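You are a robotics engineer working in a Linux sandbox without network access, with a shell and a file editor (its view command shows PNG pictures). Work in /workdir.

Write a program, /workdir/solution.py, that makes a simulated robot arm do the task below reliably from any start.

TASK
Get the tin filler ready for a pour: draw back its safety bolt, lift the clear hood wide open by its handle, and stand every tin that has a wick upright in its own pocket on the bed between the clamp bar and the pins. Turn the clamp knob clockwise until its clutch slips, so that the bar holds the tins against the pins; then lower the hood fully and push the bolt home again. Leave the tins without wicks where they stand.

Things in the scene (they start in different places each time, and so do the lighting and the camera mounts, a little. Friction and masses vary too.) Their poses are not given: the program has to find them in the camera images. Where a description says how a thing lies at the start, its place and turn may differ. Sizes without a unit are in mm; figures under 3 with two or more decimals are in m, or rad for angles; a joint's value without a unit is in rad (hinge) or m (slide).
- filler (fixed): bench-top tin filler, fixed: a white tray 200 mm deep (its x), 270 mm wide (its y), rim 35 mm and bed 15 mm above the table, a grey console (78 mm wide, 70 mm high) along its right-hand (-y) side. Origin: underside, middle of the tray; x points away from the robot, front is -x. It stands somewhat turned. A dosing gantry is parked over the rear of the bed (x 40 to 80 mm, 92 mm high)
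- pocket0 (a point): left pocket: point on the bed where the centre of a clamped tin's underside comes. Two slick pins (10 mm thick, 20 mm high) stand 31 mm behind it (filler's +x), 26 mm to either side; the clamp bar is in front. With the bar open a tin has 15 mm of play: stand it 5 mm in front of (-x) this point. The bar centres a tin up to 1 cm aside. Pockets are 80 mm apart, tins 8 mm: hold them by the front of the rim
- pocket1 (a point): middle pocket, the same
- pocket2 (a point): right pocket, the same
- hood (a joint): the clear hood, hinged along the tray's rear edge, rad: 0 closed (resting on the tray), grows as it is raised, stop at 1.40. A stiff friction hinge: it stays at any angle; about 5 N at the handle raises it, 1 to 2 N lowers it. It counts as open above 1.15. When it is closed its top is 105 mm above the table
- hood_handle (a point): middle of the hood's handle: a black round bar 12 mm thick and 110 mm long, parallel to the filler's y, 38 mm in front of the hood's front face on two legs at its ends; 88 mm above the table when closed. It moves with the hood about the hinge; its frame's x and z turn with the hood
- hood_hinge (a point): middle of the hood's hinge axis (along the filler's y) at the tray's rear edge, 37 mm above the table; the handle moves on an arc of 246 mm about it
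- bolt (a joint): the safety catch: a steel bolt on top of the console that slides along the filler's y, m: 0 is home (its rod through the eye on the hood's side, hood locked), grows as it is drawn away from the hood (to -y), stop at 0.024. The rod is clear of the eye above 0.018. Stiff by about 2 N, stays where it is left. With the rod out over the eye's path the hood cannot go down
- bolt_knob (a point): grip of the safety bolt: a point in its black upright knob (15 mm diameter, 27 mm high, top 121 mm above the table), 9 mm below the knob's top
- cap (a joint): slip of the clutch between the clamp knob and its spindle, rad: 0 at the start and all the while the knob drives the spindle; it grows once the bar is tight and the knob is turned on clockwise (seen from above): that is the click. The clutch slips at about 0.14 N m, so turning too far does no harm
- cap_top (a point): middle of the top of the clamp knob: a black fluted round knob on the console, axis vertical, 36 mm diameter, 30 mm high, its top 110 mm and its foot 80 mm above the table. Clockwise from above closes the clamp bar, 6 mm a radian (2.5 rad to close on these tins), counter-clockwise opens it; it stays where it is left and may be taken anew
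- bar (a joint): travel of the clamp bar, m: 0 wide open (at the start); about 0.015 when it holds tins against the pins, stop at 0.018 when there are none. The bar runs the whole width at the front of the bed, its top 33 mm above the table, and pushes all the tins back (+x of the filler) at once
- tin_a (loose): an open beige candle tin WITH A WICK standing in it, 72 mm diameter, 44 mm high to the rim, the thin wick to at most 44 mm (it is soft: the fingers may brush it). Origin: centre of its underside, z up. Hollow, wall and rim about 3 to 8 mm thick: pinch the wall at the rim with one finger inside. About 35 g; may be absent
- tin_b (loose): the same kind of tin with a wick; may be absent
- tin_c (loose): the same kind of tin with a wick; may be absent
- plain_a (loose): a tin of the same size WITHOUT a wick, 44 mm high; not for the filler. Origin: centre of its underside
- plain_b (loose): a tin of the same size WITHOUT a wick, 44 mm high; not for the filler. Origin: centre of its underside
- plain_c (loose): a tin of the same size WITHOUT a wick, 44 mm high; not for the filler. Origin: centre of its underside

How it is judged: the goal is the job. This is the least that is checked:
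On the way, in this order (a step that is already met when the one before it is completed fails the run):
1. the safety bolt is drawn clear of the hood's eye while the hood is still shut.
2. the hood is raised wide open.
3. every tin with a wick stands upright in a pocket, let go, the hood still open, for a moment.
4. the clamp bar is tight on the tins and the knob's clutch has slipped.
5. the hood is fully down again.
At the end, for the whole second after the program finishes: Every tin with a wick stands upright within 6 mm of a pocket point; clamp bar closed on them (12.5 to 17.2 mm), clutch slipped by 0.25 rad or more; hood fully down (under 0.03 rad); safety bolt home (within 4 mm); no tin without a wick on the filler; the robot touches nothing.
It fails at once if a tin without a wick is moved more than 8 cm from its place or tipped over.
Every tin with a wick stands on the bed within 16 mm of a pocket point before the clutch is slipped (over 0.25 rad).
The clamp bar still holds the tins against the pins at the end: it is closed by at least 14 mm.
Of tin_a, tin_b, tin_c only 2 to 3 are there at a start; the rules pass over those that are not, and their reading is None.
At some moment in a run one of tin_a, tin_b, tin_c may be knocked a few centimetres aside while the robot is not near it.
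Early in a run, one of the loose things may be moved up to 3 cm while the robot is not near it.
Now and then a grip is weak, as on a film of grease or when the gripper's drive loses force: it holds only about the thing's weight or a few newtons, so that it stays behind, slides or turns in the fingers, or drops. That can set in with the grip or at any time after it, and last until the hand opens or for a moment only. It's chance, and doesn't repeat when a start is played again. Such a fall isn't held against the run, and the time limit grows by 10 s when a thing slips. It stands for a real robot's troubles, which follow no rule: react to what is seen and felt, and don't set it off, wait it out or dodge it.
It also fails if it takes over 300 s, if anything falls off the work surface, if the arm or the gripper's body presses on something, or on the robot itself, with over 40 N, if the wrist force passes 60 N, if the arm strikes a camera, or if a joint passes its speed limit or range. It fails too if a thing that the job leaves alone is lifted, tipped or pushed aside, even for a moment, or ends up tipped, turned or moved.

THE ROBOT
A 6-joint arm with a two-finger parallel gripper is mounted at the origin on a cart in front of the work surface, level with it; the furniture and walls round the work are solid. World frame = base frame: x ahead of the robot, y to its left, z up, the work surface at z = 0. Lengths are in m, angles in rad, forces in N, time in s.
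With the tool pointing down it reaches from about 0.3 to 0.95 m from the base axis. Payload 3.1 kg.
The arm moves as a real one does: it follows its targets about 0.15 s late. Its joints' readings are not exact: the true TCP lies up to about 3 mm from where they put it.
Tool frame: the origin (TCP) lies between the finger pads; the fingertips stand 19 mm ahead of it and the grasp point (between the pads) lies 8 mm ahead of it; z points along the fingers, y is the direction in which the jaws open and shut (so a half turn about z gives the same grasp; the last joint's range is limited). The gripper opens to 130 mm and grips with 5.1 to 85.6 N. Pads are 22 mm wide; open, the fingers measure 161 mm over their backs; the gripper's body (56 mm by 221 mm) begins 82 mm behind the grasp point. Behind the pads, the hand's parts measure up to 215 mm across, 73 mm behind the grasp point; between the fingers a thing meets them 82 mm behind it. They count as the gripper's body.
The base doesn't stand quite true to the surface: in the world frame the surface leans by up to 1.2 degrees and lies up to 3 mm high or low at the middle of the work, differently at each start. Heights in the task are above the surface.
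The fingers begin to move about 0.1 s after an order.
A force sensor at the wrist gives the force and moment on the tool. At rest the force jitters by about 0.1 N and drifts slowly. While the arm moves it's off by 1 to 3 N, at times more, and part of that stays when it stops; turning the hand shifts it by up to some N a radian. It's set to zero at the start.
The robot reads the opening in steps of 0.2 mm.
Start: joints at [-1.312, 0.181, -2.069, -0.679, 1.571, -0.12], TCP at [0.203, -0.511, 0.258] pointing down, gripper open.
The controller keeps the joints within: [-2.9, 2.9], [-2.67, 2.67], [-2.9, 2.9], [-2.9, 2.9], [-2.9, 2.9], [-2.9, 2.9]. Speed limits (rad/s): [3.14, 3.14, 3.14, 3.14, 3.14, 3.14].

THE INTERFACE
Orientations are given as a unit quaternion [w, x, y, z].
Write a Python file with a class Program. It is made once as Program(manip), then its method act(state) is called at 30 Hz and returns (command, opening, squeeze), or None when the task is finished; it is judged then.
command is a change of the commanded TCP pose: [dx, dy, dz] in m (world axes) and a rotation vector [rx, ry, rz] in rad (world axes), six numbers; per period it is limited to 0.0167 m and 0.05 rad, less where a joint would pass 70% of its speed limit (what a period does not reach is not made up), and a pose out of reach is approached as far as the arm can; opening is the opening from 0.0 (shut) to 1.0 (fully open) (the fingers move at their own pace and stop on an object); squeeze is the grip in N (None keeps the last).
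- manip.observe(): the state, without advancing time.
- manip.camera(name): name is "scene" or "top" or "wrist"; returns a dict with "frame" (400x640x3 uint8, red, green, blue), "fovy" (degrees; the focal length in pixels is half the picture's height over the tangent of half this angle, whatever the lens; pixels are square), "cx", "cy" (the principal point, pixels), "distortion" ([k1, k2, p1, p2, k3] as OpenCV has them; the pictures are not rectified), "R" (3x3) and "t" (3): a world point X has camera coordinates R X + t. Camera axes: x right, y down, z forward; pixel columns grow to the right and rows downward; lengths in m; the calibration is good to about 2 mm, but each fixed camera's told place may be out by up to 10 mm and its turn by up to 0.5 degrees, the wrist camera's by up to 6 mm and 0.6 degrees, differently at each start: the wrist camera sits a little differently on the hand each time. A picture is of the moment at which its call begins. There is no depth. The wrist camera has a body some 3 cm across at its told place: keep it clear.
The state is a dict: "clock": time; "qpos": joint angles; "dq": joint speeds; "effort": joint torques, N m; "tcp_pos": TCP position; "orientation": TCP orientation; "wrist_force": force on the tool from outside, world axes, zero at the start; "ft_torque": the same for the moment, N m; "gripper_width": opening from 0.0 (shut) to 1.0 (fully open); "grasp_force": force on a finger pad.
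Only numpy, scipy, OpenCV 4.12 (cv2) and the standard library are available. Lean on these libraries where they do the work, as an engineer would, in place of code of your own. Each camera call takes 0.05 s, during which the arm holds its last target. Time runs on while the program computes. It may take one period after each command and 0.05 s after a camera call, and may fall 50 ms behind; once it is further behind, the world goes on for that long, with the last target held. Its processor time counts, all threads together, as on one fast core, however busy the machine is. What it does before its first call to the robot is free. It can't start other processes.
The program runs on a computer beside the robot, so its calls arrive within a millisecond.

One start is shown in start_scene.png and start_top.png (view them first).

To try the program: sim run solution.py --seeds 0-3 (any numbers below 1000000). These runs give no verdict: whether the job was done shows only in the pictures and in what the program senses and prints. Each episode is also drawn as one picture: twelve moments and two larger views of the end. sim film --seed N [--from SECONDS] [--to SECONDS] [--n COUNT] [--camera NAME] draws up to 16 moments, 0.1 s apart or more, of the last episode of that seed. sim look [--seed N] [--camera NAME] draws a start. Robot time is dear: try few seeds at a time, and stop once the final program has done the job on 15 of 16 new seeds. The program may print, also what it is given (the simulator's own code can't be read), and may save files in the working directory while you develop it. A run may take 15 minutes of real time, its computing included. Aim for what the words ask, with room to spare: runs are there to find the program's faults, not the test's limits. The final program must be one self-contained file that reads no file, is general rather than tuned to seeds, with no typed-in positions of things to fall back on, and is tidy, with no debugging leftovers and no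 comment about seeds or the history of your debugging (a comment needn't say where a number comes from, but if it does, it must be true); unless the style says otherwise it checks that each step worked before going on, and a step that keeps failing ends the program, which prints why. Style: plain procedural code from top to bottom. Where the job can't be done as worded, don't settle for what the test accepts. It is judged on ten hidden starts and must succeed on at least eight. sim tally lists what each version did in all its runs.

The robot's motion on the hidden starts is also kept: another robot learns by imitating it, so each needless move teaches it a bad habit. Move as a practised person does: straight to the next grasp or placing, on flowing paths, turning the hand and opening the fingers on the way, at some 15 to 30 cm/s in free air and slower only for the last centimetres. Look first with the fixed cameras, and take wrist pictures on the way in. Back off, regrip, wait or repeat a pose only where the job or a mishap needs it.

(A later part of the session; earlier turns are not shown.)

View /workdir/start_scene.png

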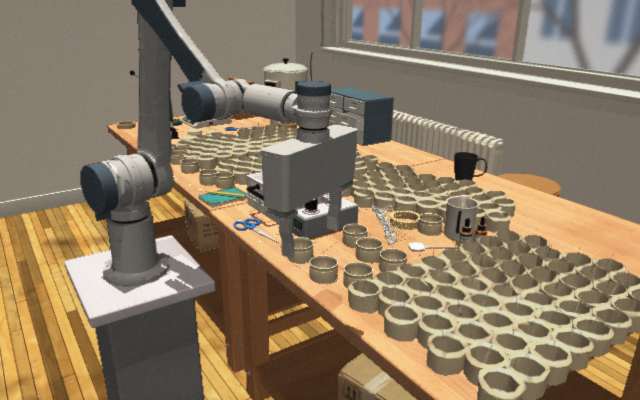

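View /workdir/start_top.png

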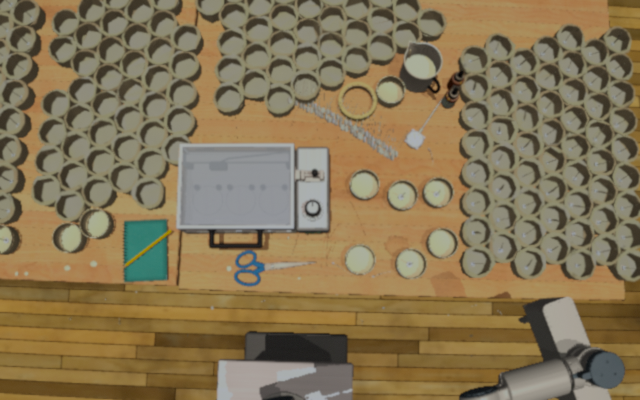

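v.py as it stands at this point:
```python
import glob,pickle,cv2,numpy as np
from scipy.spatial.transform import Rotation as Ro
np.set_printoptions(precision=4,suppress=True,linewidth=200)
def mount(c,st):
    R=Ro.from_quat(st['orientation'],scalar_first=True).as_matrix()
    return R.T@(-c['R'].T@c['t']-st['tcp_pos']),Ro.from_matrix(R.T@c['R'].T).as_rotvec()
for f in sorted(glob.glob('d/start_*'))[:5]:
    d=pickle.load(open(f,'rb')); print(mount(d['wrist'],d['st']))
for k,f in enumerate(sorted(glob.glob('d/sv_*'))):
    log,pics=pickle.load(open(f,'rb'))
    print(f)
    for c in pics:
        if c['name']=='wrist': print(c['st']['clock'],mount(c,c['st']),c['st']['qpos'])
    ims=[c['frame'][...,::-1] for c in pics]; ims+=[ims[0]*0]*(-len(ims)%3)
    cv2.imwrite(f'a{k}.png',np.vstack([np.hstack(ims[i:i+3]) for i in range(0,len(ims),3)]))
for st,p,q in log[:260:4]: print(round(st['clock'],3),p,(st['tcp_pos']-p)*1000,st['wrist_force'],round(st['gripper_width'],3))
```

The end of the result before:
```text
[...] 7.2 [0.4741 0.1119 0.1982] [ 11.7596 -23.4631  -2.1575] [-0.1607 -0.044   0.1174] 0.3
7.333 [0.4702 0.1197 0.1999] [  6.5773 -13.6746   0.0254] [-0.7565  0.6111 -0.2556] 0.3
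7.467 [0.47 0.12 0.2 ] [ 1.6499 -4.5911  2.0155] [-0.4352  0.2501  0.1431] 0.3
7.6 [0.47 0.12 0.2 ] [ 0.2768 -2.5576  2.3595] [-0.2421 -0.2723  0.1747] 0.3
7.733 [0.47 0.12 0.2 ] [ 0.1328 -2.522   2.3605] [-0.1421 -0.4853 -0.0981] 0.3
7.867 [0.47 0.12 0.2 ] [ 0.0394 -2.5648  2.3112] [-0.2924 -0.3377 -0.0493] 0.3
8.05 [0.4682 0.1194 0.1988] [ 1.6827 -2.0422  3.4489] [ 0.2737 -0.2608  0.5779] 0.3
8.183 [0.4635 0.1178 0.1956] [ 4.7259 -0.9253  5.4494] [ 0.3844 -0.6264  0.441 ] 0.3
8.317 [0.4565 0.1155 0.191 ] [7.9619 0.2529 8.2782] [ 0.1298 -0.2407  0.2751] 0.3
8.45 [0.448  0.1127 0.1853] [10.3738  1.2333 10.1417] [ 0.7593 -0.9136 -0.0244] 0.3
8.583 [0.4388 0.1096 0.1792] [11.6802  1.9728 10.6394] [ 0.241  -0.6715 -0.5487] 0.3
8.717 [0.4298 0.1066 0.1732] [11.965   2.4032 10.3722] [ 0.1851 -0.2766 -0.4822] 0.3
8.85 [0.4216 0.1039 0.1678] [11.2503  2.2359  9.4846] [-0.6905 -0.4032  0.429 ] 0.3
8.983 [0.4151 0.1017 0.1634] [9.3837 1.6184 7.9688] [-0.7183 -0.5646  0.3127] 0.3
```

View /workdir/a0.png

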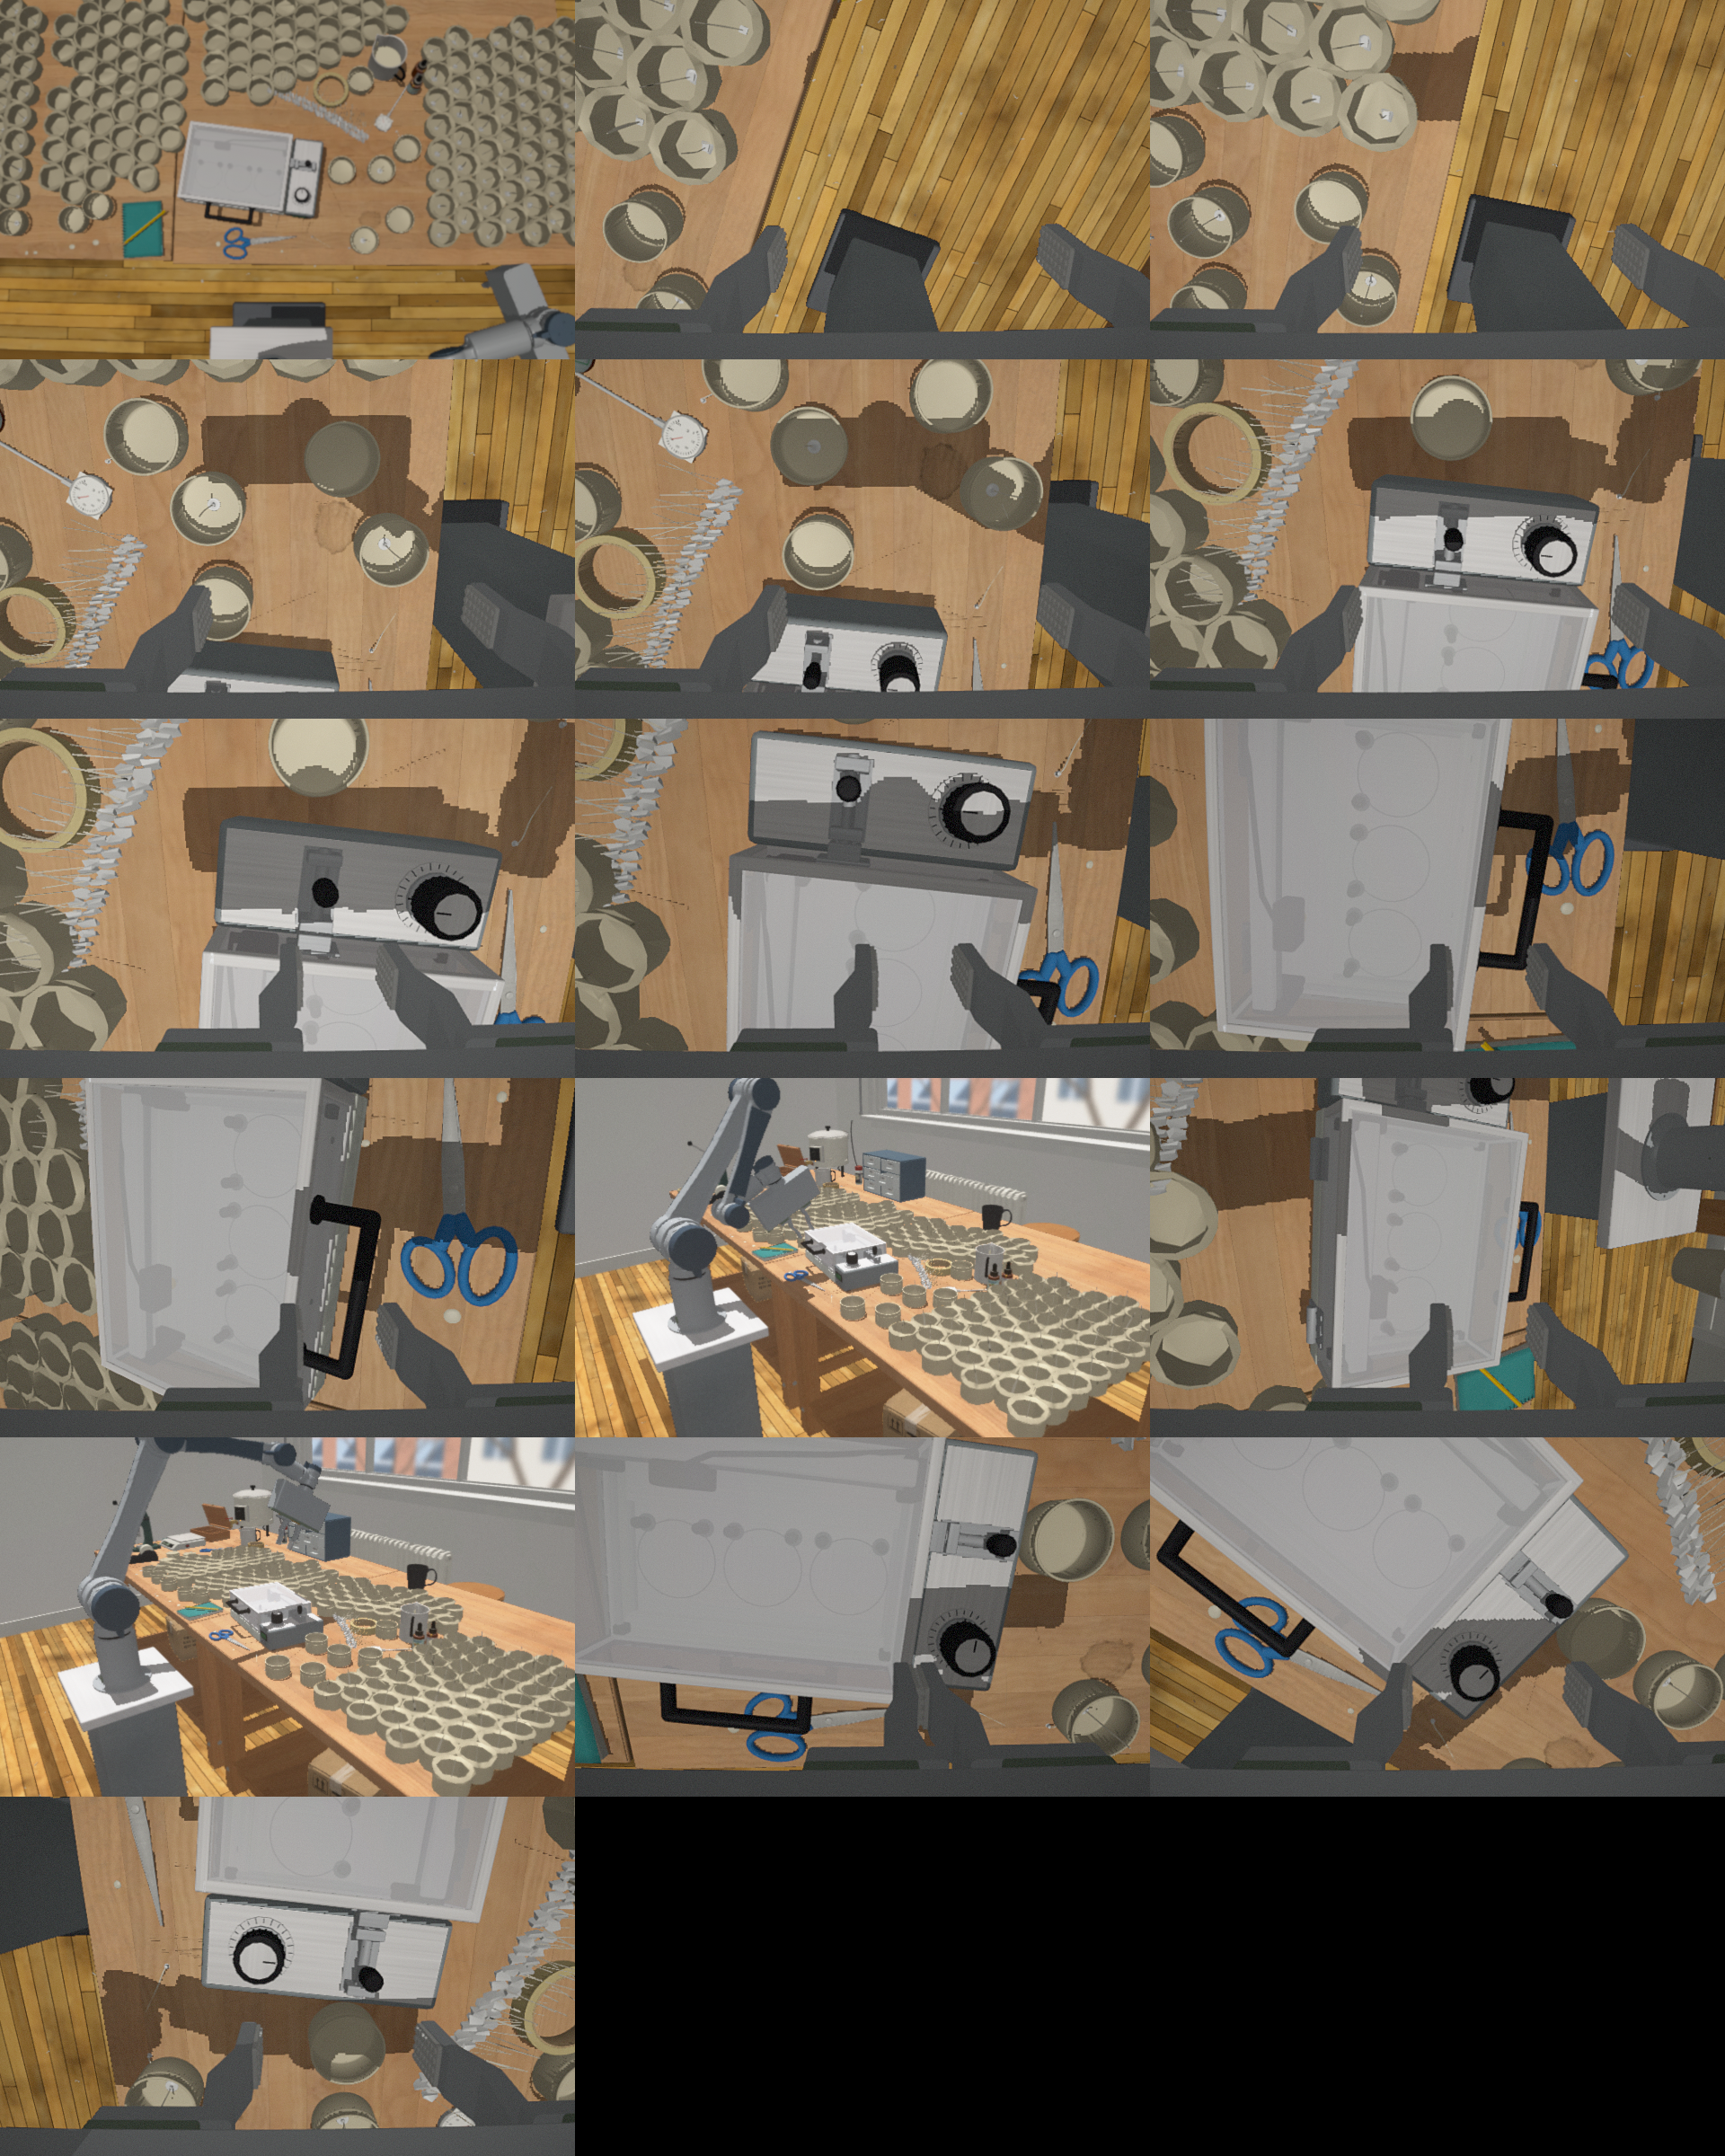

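```bash
cd /workdir; cat > fk.py <<'E'
import glob,pickle,cv2,numpy as np
from scipy.spatial.transform import Rotation as Ro
from scipy.optimize import least_squares
np.set_printoptions(precision=4,suppress=True,linewidth=200)
def fk(q,P,pts=False):
    R=np.eye(3);p=np.zeros(3);L=[]
    ax=[(0,0,1),(0,1,0),(0,-1,0),(0,1,0)]
    R=Ro.from_rotvec([0,0,q[0]]).as_matrix();p=R@[P[0],P[1],P[2]];L.append(p)
    R=R@Ro.from_rotvec([0,q[1],0]).as_matrix();p=p+R@[P[3],0,P[4]];L.append(p)
    R=R@Ro.from_rotvec([0,-q[2],0]).as_matrix();p=p+R@[P[5],0,P[6]];L.append(p)
    R=R@Ro.from_rotvec([0,q[3],0]).as_matrix();p=p+R@[0,0,P[7]];L.append(p)
    R=R@Ro.from_rotvec([0,0,SG*(q[4]-np.pi/2)]).as_matrix();p=p+R@[P[8],0,0];L.append(p)
    R=R@Ro.from_rotvec([0,-np.pi/2,0]).as_matrix()@Ro.from_euler('z',-q[5]).as_matrix()@np.diag([1,-1,-1])
    return L if pts else (p,R)
S=[s for f in sorted(glob.glob('d/sv_*')) for s,_,_ in pickle.load(open(f,'rb'))[0][::8]]
best=None
for SG in (1,-1):
    r=least_squares(lambda P:np.concatenate([fk(s['qpos'],P)[0]-s['tcp_pos'] for s in S]),np.ones(9)*.1)
    if best is None or r.cost<best[0]: best=(r.cost,SG,r.x,abs(r.fun).max())
_,SG,P,e=best
def ik(p,R,q0):
    def f(q):
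        a,b=fk(q,P);return np.r_[a-p,Ro.from_matrix(b@R.T).as_rotvec()]
    r=least_squares(f,q0);return r.x,r.cost
def down(yaw,tilt=0): return (Ro.from_euler('y',-tilt)*Ro.from_euler('z',yaw)*Ro.from_euler('x',np.pi)).as_matrix()
if __name__=='__main__':
  print(best, max(Ro.from_matrix(fk(s['qpos'],P)[1]@Ro.from_quat(s['orientation'],scalar_first=True).as_matrix().T).magnitude() for s in S))
  for p,ts in (([.38,.1,.096],(0,.1,.2,.3)),([.41,.1,.096],(0,.1,.2,.3)),([.66,.1,.29],(-.5,-.8,-1,-1.2,-1.4)),([.31,-.15,.045],(0,))):
    for t in ts: print(p,t,ik(p,down(-np.pi/2,t),[0,.3,-2,-.8,1.57,1.57]))
  for f in sorted(glob.glob('d/sv_*')):
    log,pics=pickle.load(open(f,'rb'));print(log[0][0]['tcp_pos'],log[1][0]['tcp_pos'],[ (log[i][0]['tcp_pos']-log[i][1]+log[0][0]['tcp_pos']) for i in (73,124,169,222)])
  print(fk([-1.312, 0.181, -2.069, -0.679, 1.571, -0.12],P)[0])
  ims=[]
  for f in sorted(glob.glob('d/sv_*')):
    log,pics=pickle.load(open(f,'rb'));ims.append(np.hstack([pics[i]['frame'][...,::-1] for i in (3,6)]))
  cv2.imwrite('a.png',cv2.resize(np.vstack(ims),None,fx=1.5,fy=1.5,interpolation=cv2.INTER_CUBIC))
  ims=[pickle.load(open(f,'rb'))['wrist']['frame'][230:400,:,::-1] for f in sorted(glob.glob('d/start_*'))]
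  cv2.imwrite('b.png',cv2.resize(np.vstack([np.hstack(ims[i:i+2]) for i in range(0,14,2)]),None,fx=1.5,fy=1.5))
E
python3 fk.py
```

View /workdir/a.png

View /workdir/b.png

```text
(np.float64(3.181155167677281e-30), 1, array([0.    , 0.0659, 0.2408, 0.    , 0.4694, 0.    , 0.3491, 0.19  , 0.2256]), np.float64(4.440892098500626e-16)) 6.538124340797863e-16
[0.38, 0.1, 0.096] 0 (array([ 0.0888,  0.4131, -2.7029, -1.5451,  1.5708,  1.6596]), np.float64(9.513343813996208e-26))
[0.38, 0.1, 0.096] 0.1 (array([ 0.0942,  0.5322, -2.7877, -1.8486,  1.5614,  1.6646]), np.float64(7.780462918583028e-22))
[0.38, 0.1, 0.096] 0.2 (array([ 0.1003,  0.719 , -2.8727, -2.2199,  1.5509,  1.6692]), np.float64(1.6068589210346876e-18))
[0.38, 0.1, 0.096] 0.3 (array([ 0.1071,  1.9342, -3.3257, -3.9875,  1.5392,  1.6732]), np.float64(2.33457296996277e-28))
[0.41, 0.1, 0.096] 0 (array([ 0.0824,  0.4216, -2.6203, -1.471 ,  1.5708,  1.6532]), np.float64(2.830868429424215e-28))
[0.41, 0.1, 0.096] 0.1 (array([ 0.0871,  0.5122, -2.6993, -1.7404,  1.5621,  1.6574]), np.float64(3.5739422314122576e-23))
[0.41, 0.1, 0.096] 0.2 (array([ 0.0923,  0.6478, -2.7743, -2.0505,  1.5525,  1.6613]), np.float64(4.81318084783285e-19))
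[0.41, 0.1, 0.096] 0.3 (array([ 0.098 ,  0.8339, -2.8418, -2.4035,  1.5419,  1.6645]), np.float64(1.7695138838628625e-28))
[0.66, 0.1, 0.29] -0.5 (array([ 0.0443,  0.5868, -1.1351,  0.3484,  1.592 ,  1.6096]), np.float64(9.424963045782908e-29))
[0.66, 0.1, 0.29] -0.8 (array([ 0.0414,  0.8242, -0.678 ,  0.8681,  1.6005,  1.5996]), np.float64(1.529591832699193e-29))
[0.66, 0.1, 0.29] -1 (array([0.0399, 1.1554, 0.    , 1.4147, 1.6044, 1.5924]), np.float64(1.3657977541659842e-06))
[0.66, 0.1, 0.29] -1.2 (array([0.0355, 1.203 , 0.    , 1.5596, 1.6048, 1.5839]), np.float64(0.0008906031027759337))
[0.66, 0.1, 0.29] -1.4 (array([ 0.0316,  1.2557, -0.    ,  1.703 ,  1.6038,  1.5766]), np.float64(0.0029422576660074356))
[0.31, -0.15, 0.045] 0 (array([-0.6433,  1.9169, -3.3678, -3.7138,  1.5708,  0.9275]), np.float64(1.9461370765716786e-17))
[ 0.2039 -0.5084  0.2529] [ 0.2039 -0.5084  0.253 ] [array([ 0.2033, -0.5107,  0.2573]), array([ 0.2033, -0.511 ,  0.2575]), array([ 0.2035, -0.511 ,  0.2577]), array([ 0.2035, -0.5111,  0.2575])]
[ 0.2019 -0.5109  0.257 ] [ 0.2019 -0.5109  0.257 ] [array([ 0.2028, -0.5117,  0.2575]), array([ 0.2034, -0.5108,  0.2575]), array([ 0.2036, -0.5108,  0.2577]), array([ 0.2035, -0.511 ,  0.2575])]
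[ 0.2034 -0.5085  0.2551] [ 0.2034 -0.5085  0.2551] [array([ 0.2032, -0.5108,  0.2574]), array([ 0.2033, -0.511 ,  0.2575]), array([ 0.2035, -0.5111,  0.2577]), array([ 0.2035, -0.5111,  0.2574])]
[ 0.2035 -0.511   0.2575]
```

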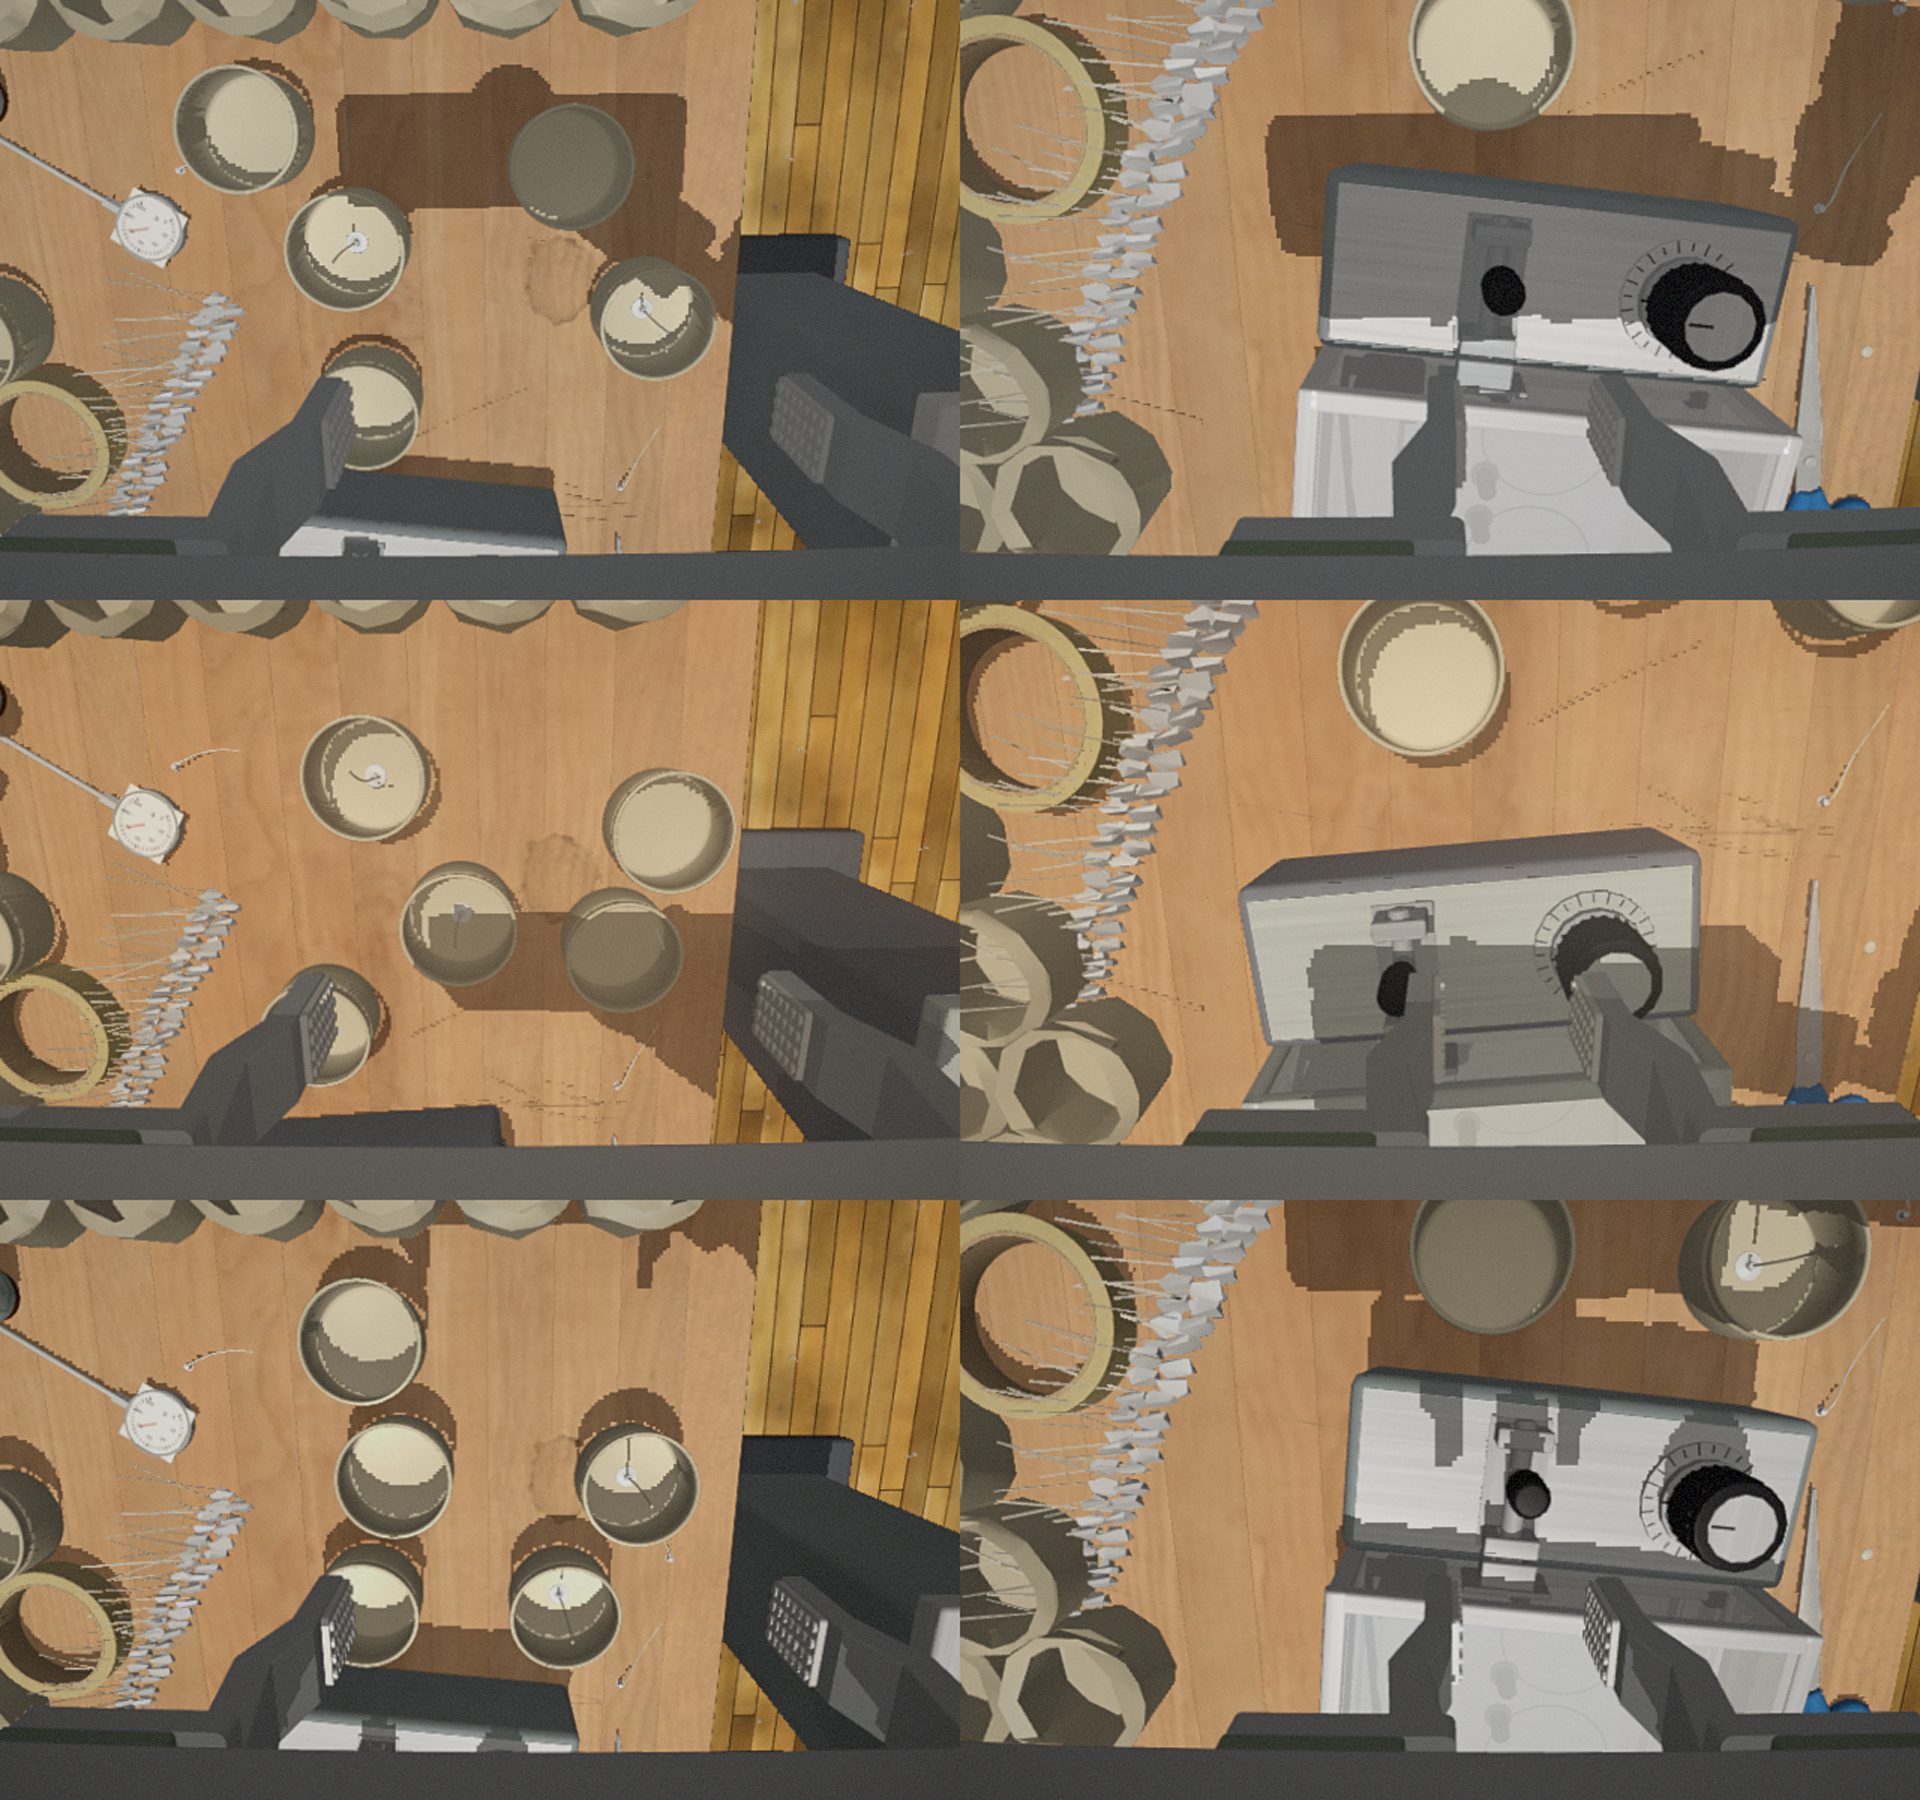

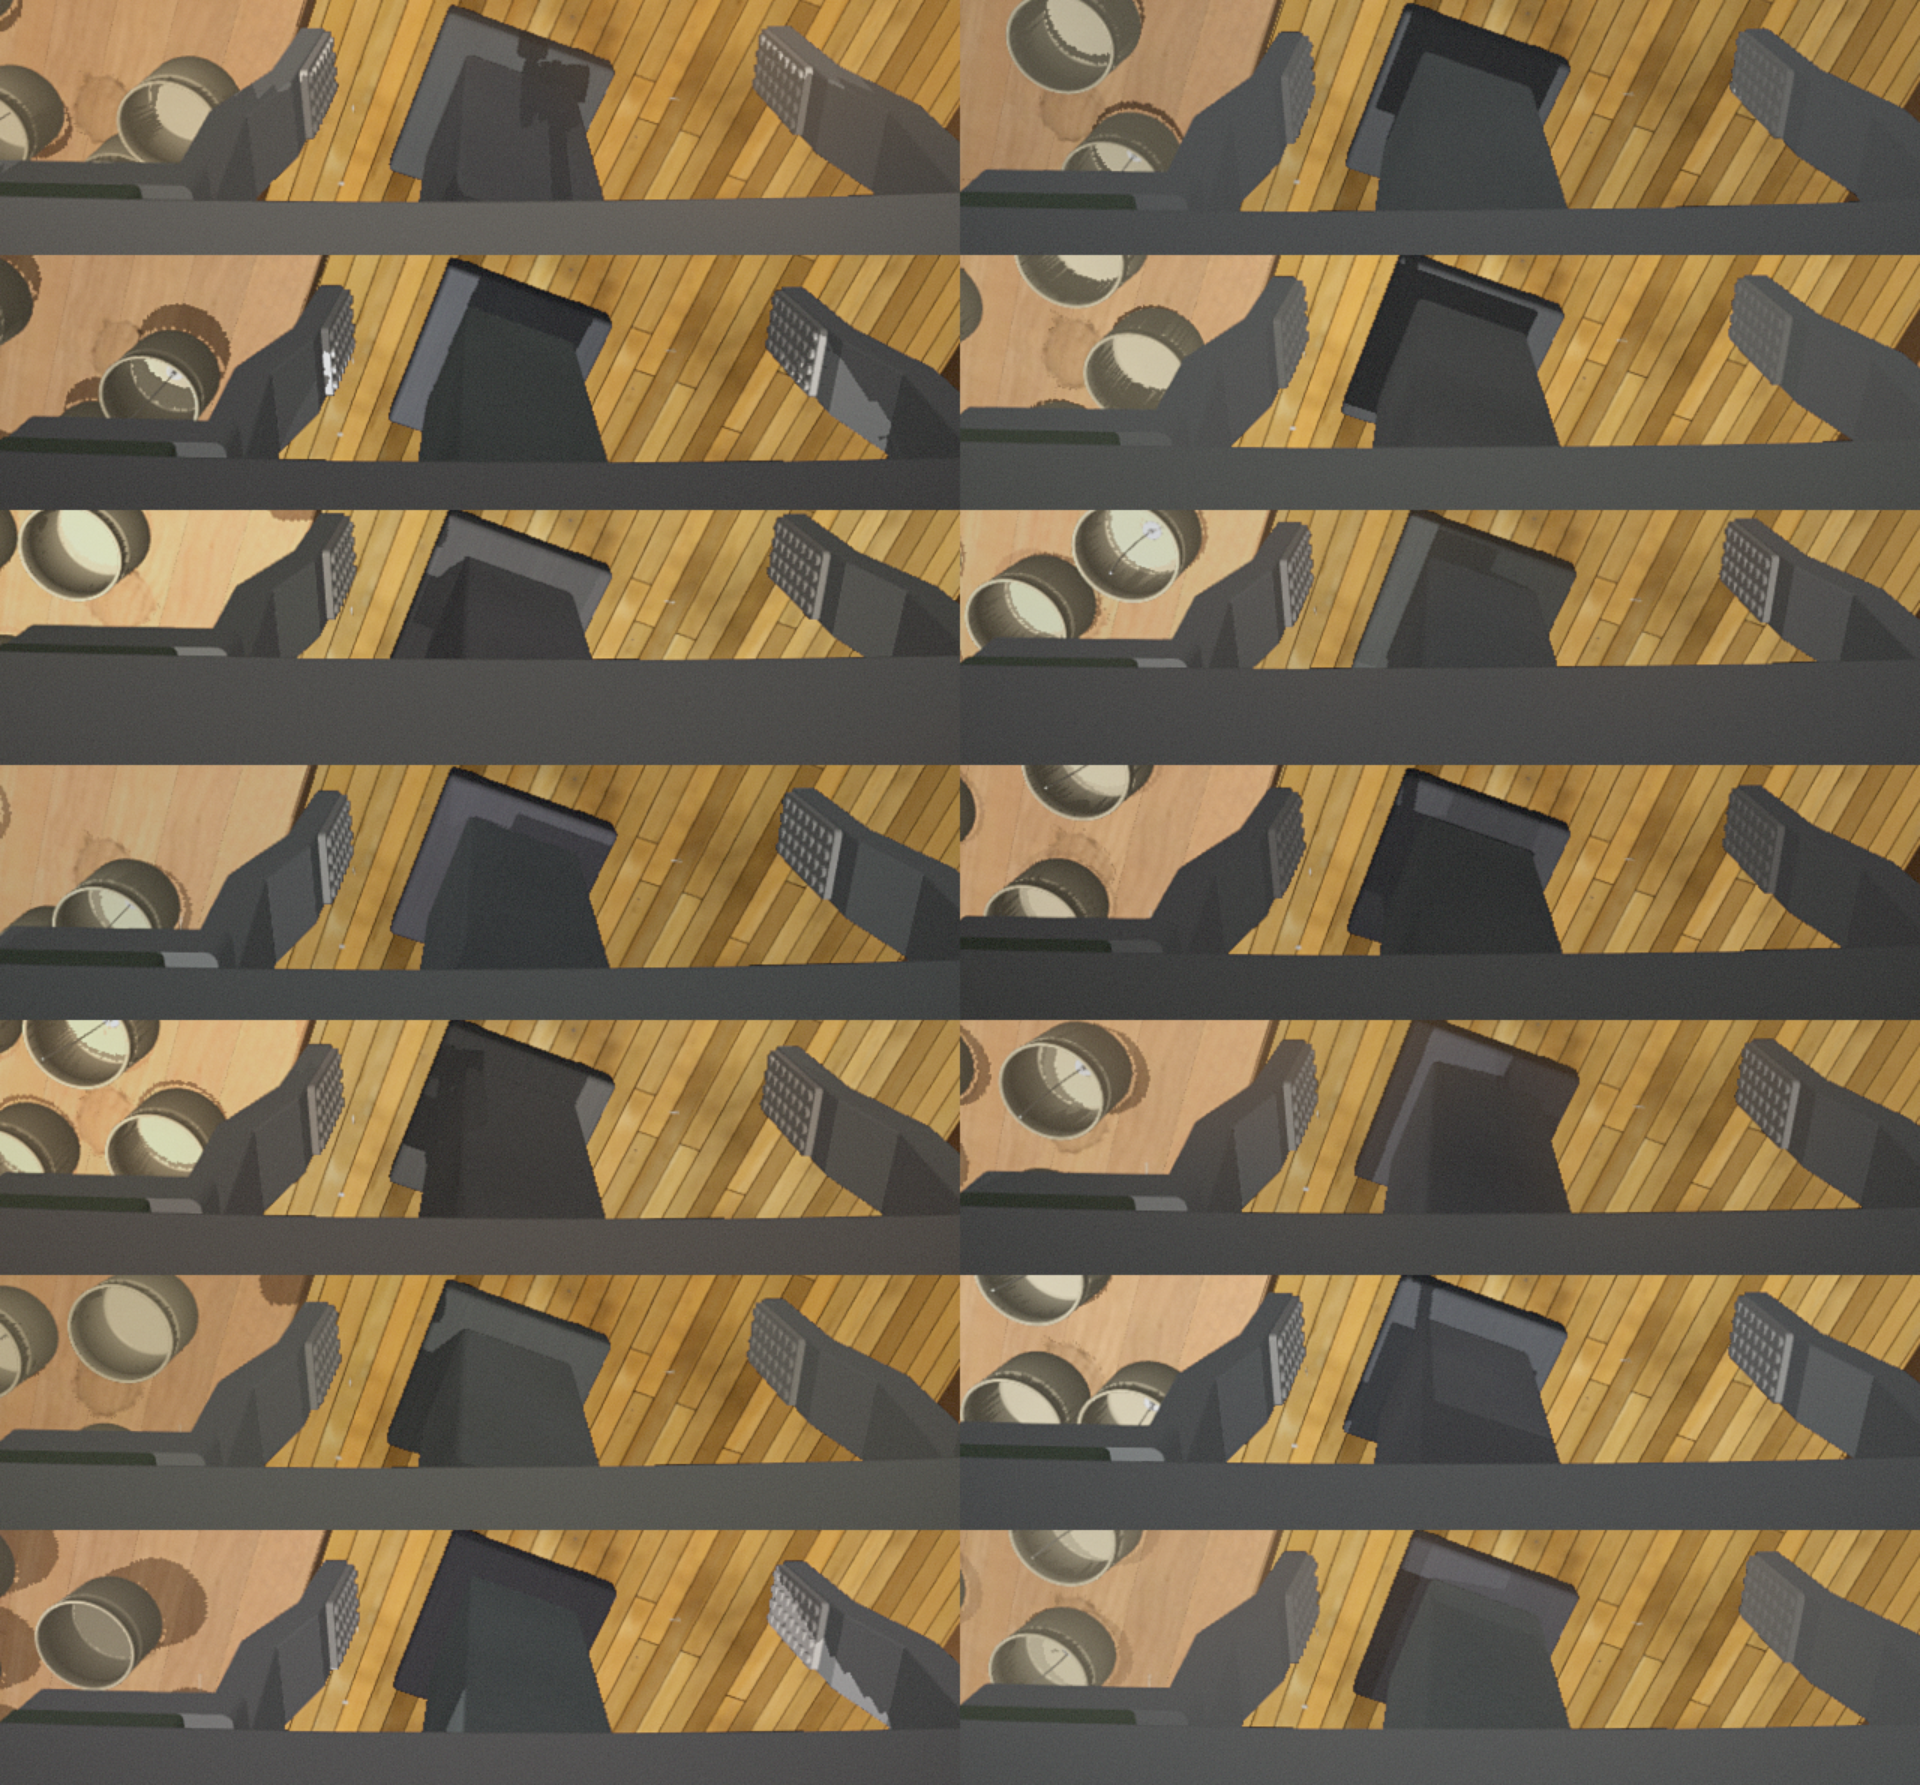

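```bash
cd /workdir; cat > cm.py <<'E'
import glob,pickle,cv2,numpy as np
from scipy.spatial.transform import Rotation as Ro
from scipy.optimize import least_squares
np.set_printoptions(precision=4,suppress=True,linewidth=200)
ST=[pickle.load(open(f,'rb')) for f in sorted(glob.glob('d/start_*'))]
SV=[pickle.load(open(f,'rb'))[1] for f in sorted(glob.glob('d/sv_*'))]
def proj(c,X,R=None,t=None):
    Y=X@(c['R'] if R is None else R).T+(c['t'] if t is None else t);u=Y[...,:2]/Y[...,2:]
    f=200/np.tan(np.radians(c['fovy'])/2)
    return u*(1+c['distortion'][0]*(u*u).sum(-1,keepdims=True))*f+[c['cx'],c['cy']]
def grid(ims,n):
    ims=list(ims);ims+=[ims[0]*0]*(-len(ims)%n);return np.vstack([np.hstack(ims[i:i+n]) for i in range(0,len(ims),n)])
E
cat > v.py <<'E'
from cm import *
def rect(c,X):
    u=proj(c,X).astype(np.float32);return cv2.remap(c['frame'][...,::-1],u[...,0],u[...,1],cv2.INTER_CUBIC)
# hand: plane x=11mm in tool frame
ims=[]
for c in (SV[0][1],SV[0][6],SV[2][1],SV[2][6]):
    st=c['st'];R=Ro.from_quat(st['orientation'],scalar_first=True).as_matrix()
    y,z=np.meshgrid(np.arange(-100,100,.25),np.arange(40,-90,-.25))
    im=rect(c,np.stack([y*0+11,y,z],-1)/1000@R.T+st['tcp_pos'])
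    im[::40]//=2;im[:,::40]//=2;ims.append(im)
cv2.imwrite('a.png',np.vstack([grid(ims,2),cv2.resize(SV[2][1]['frame'][220:,:,::-1],None,fx=2.5,fy=2.5,interpolation=cv2.INTER_CUBIC)]))
cv2.imwrite('b.png',cv2.resize(grid([SV[0][i]['frame'][...,::-1] for i in (13,8,7,15)],2),None,fx=1.5,fy=1.5,interpolation=cv2.INTER_CUBIC))
E
python3 v.py
```

View /workdir/a.png

View /workdir/b.png

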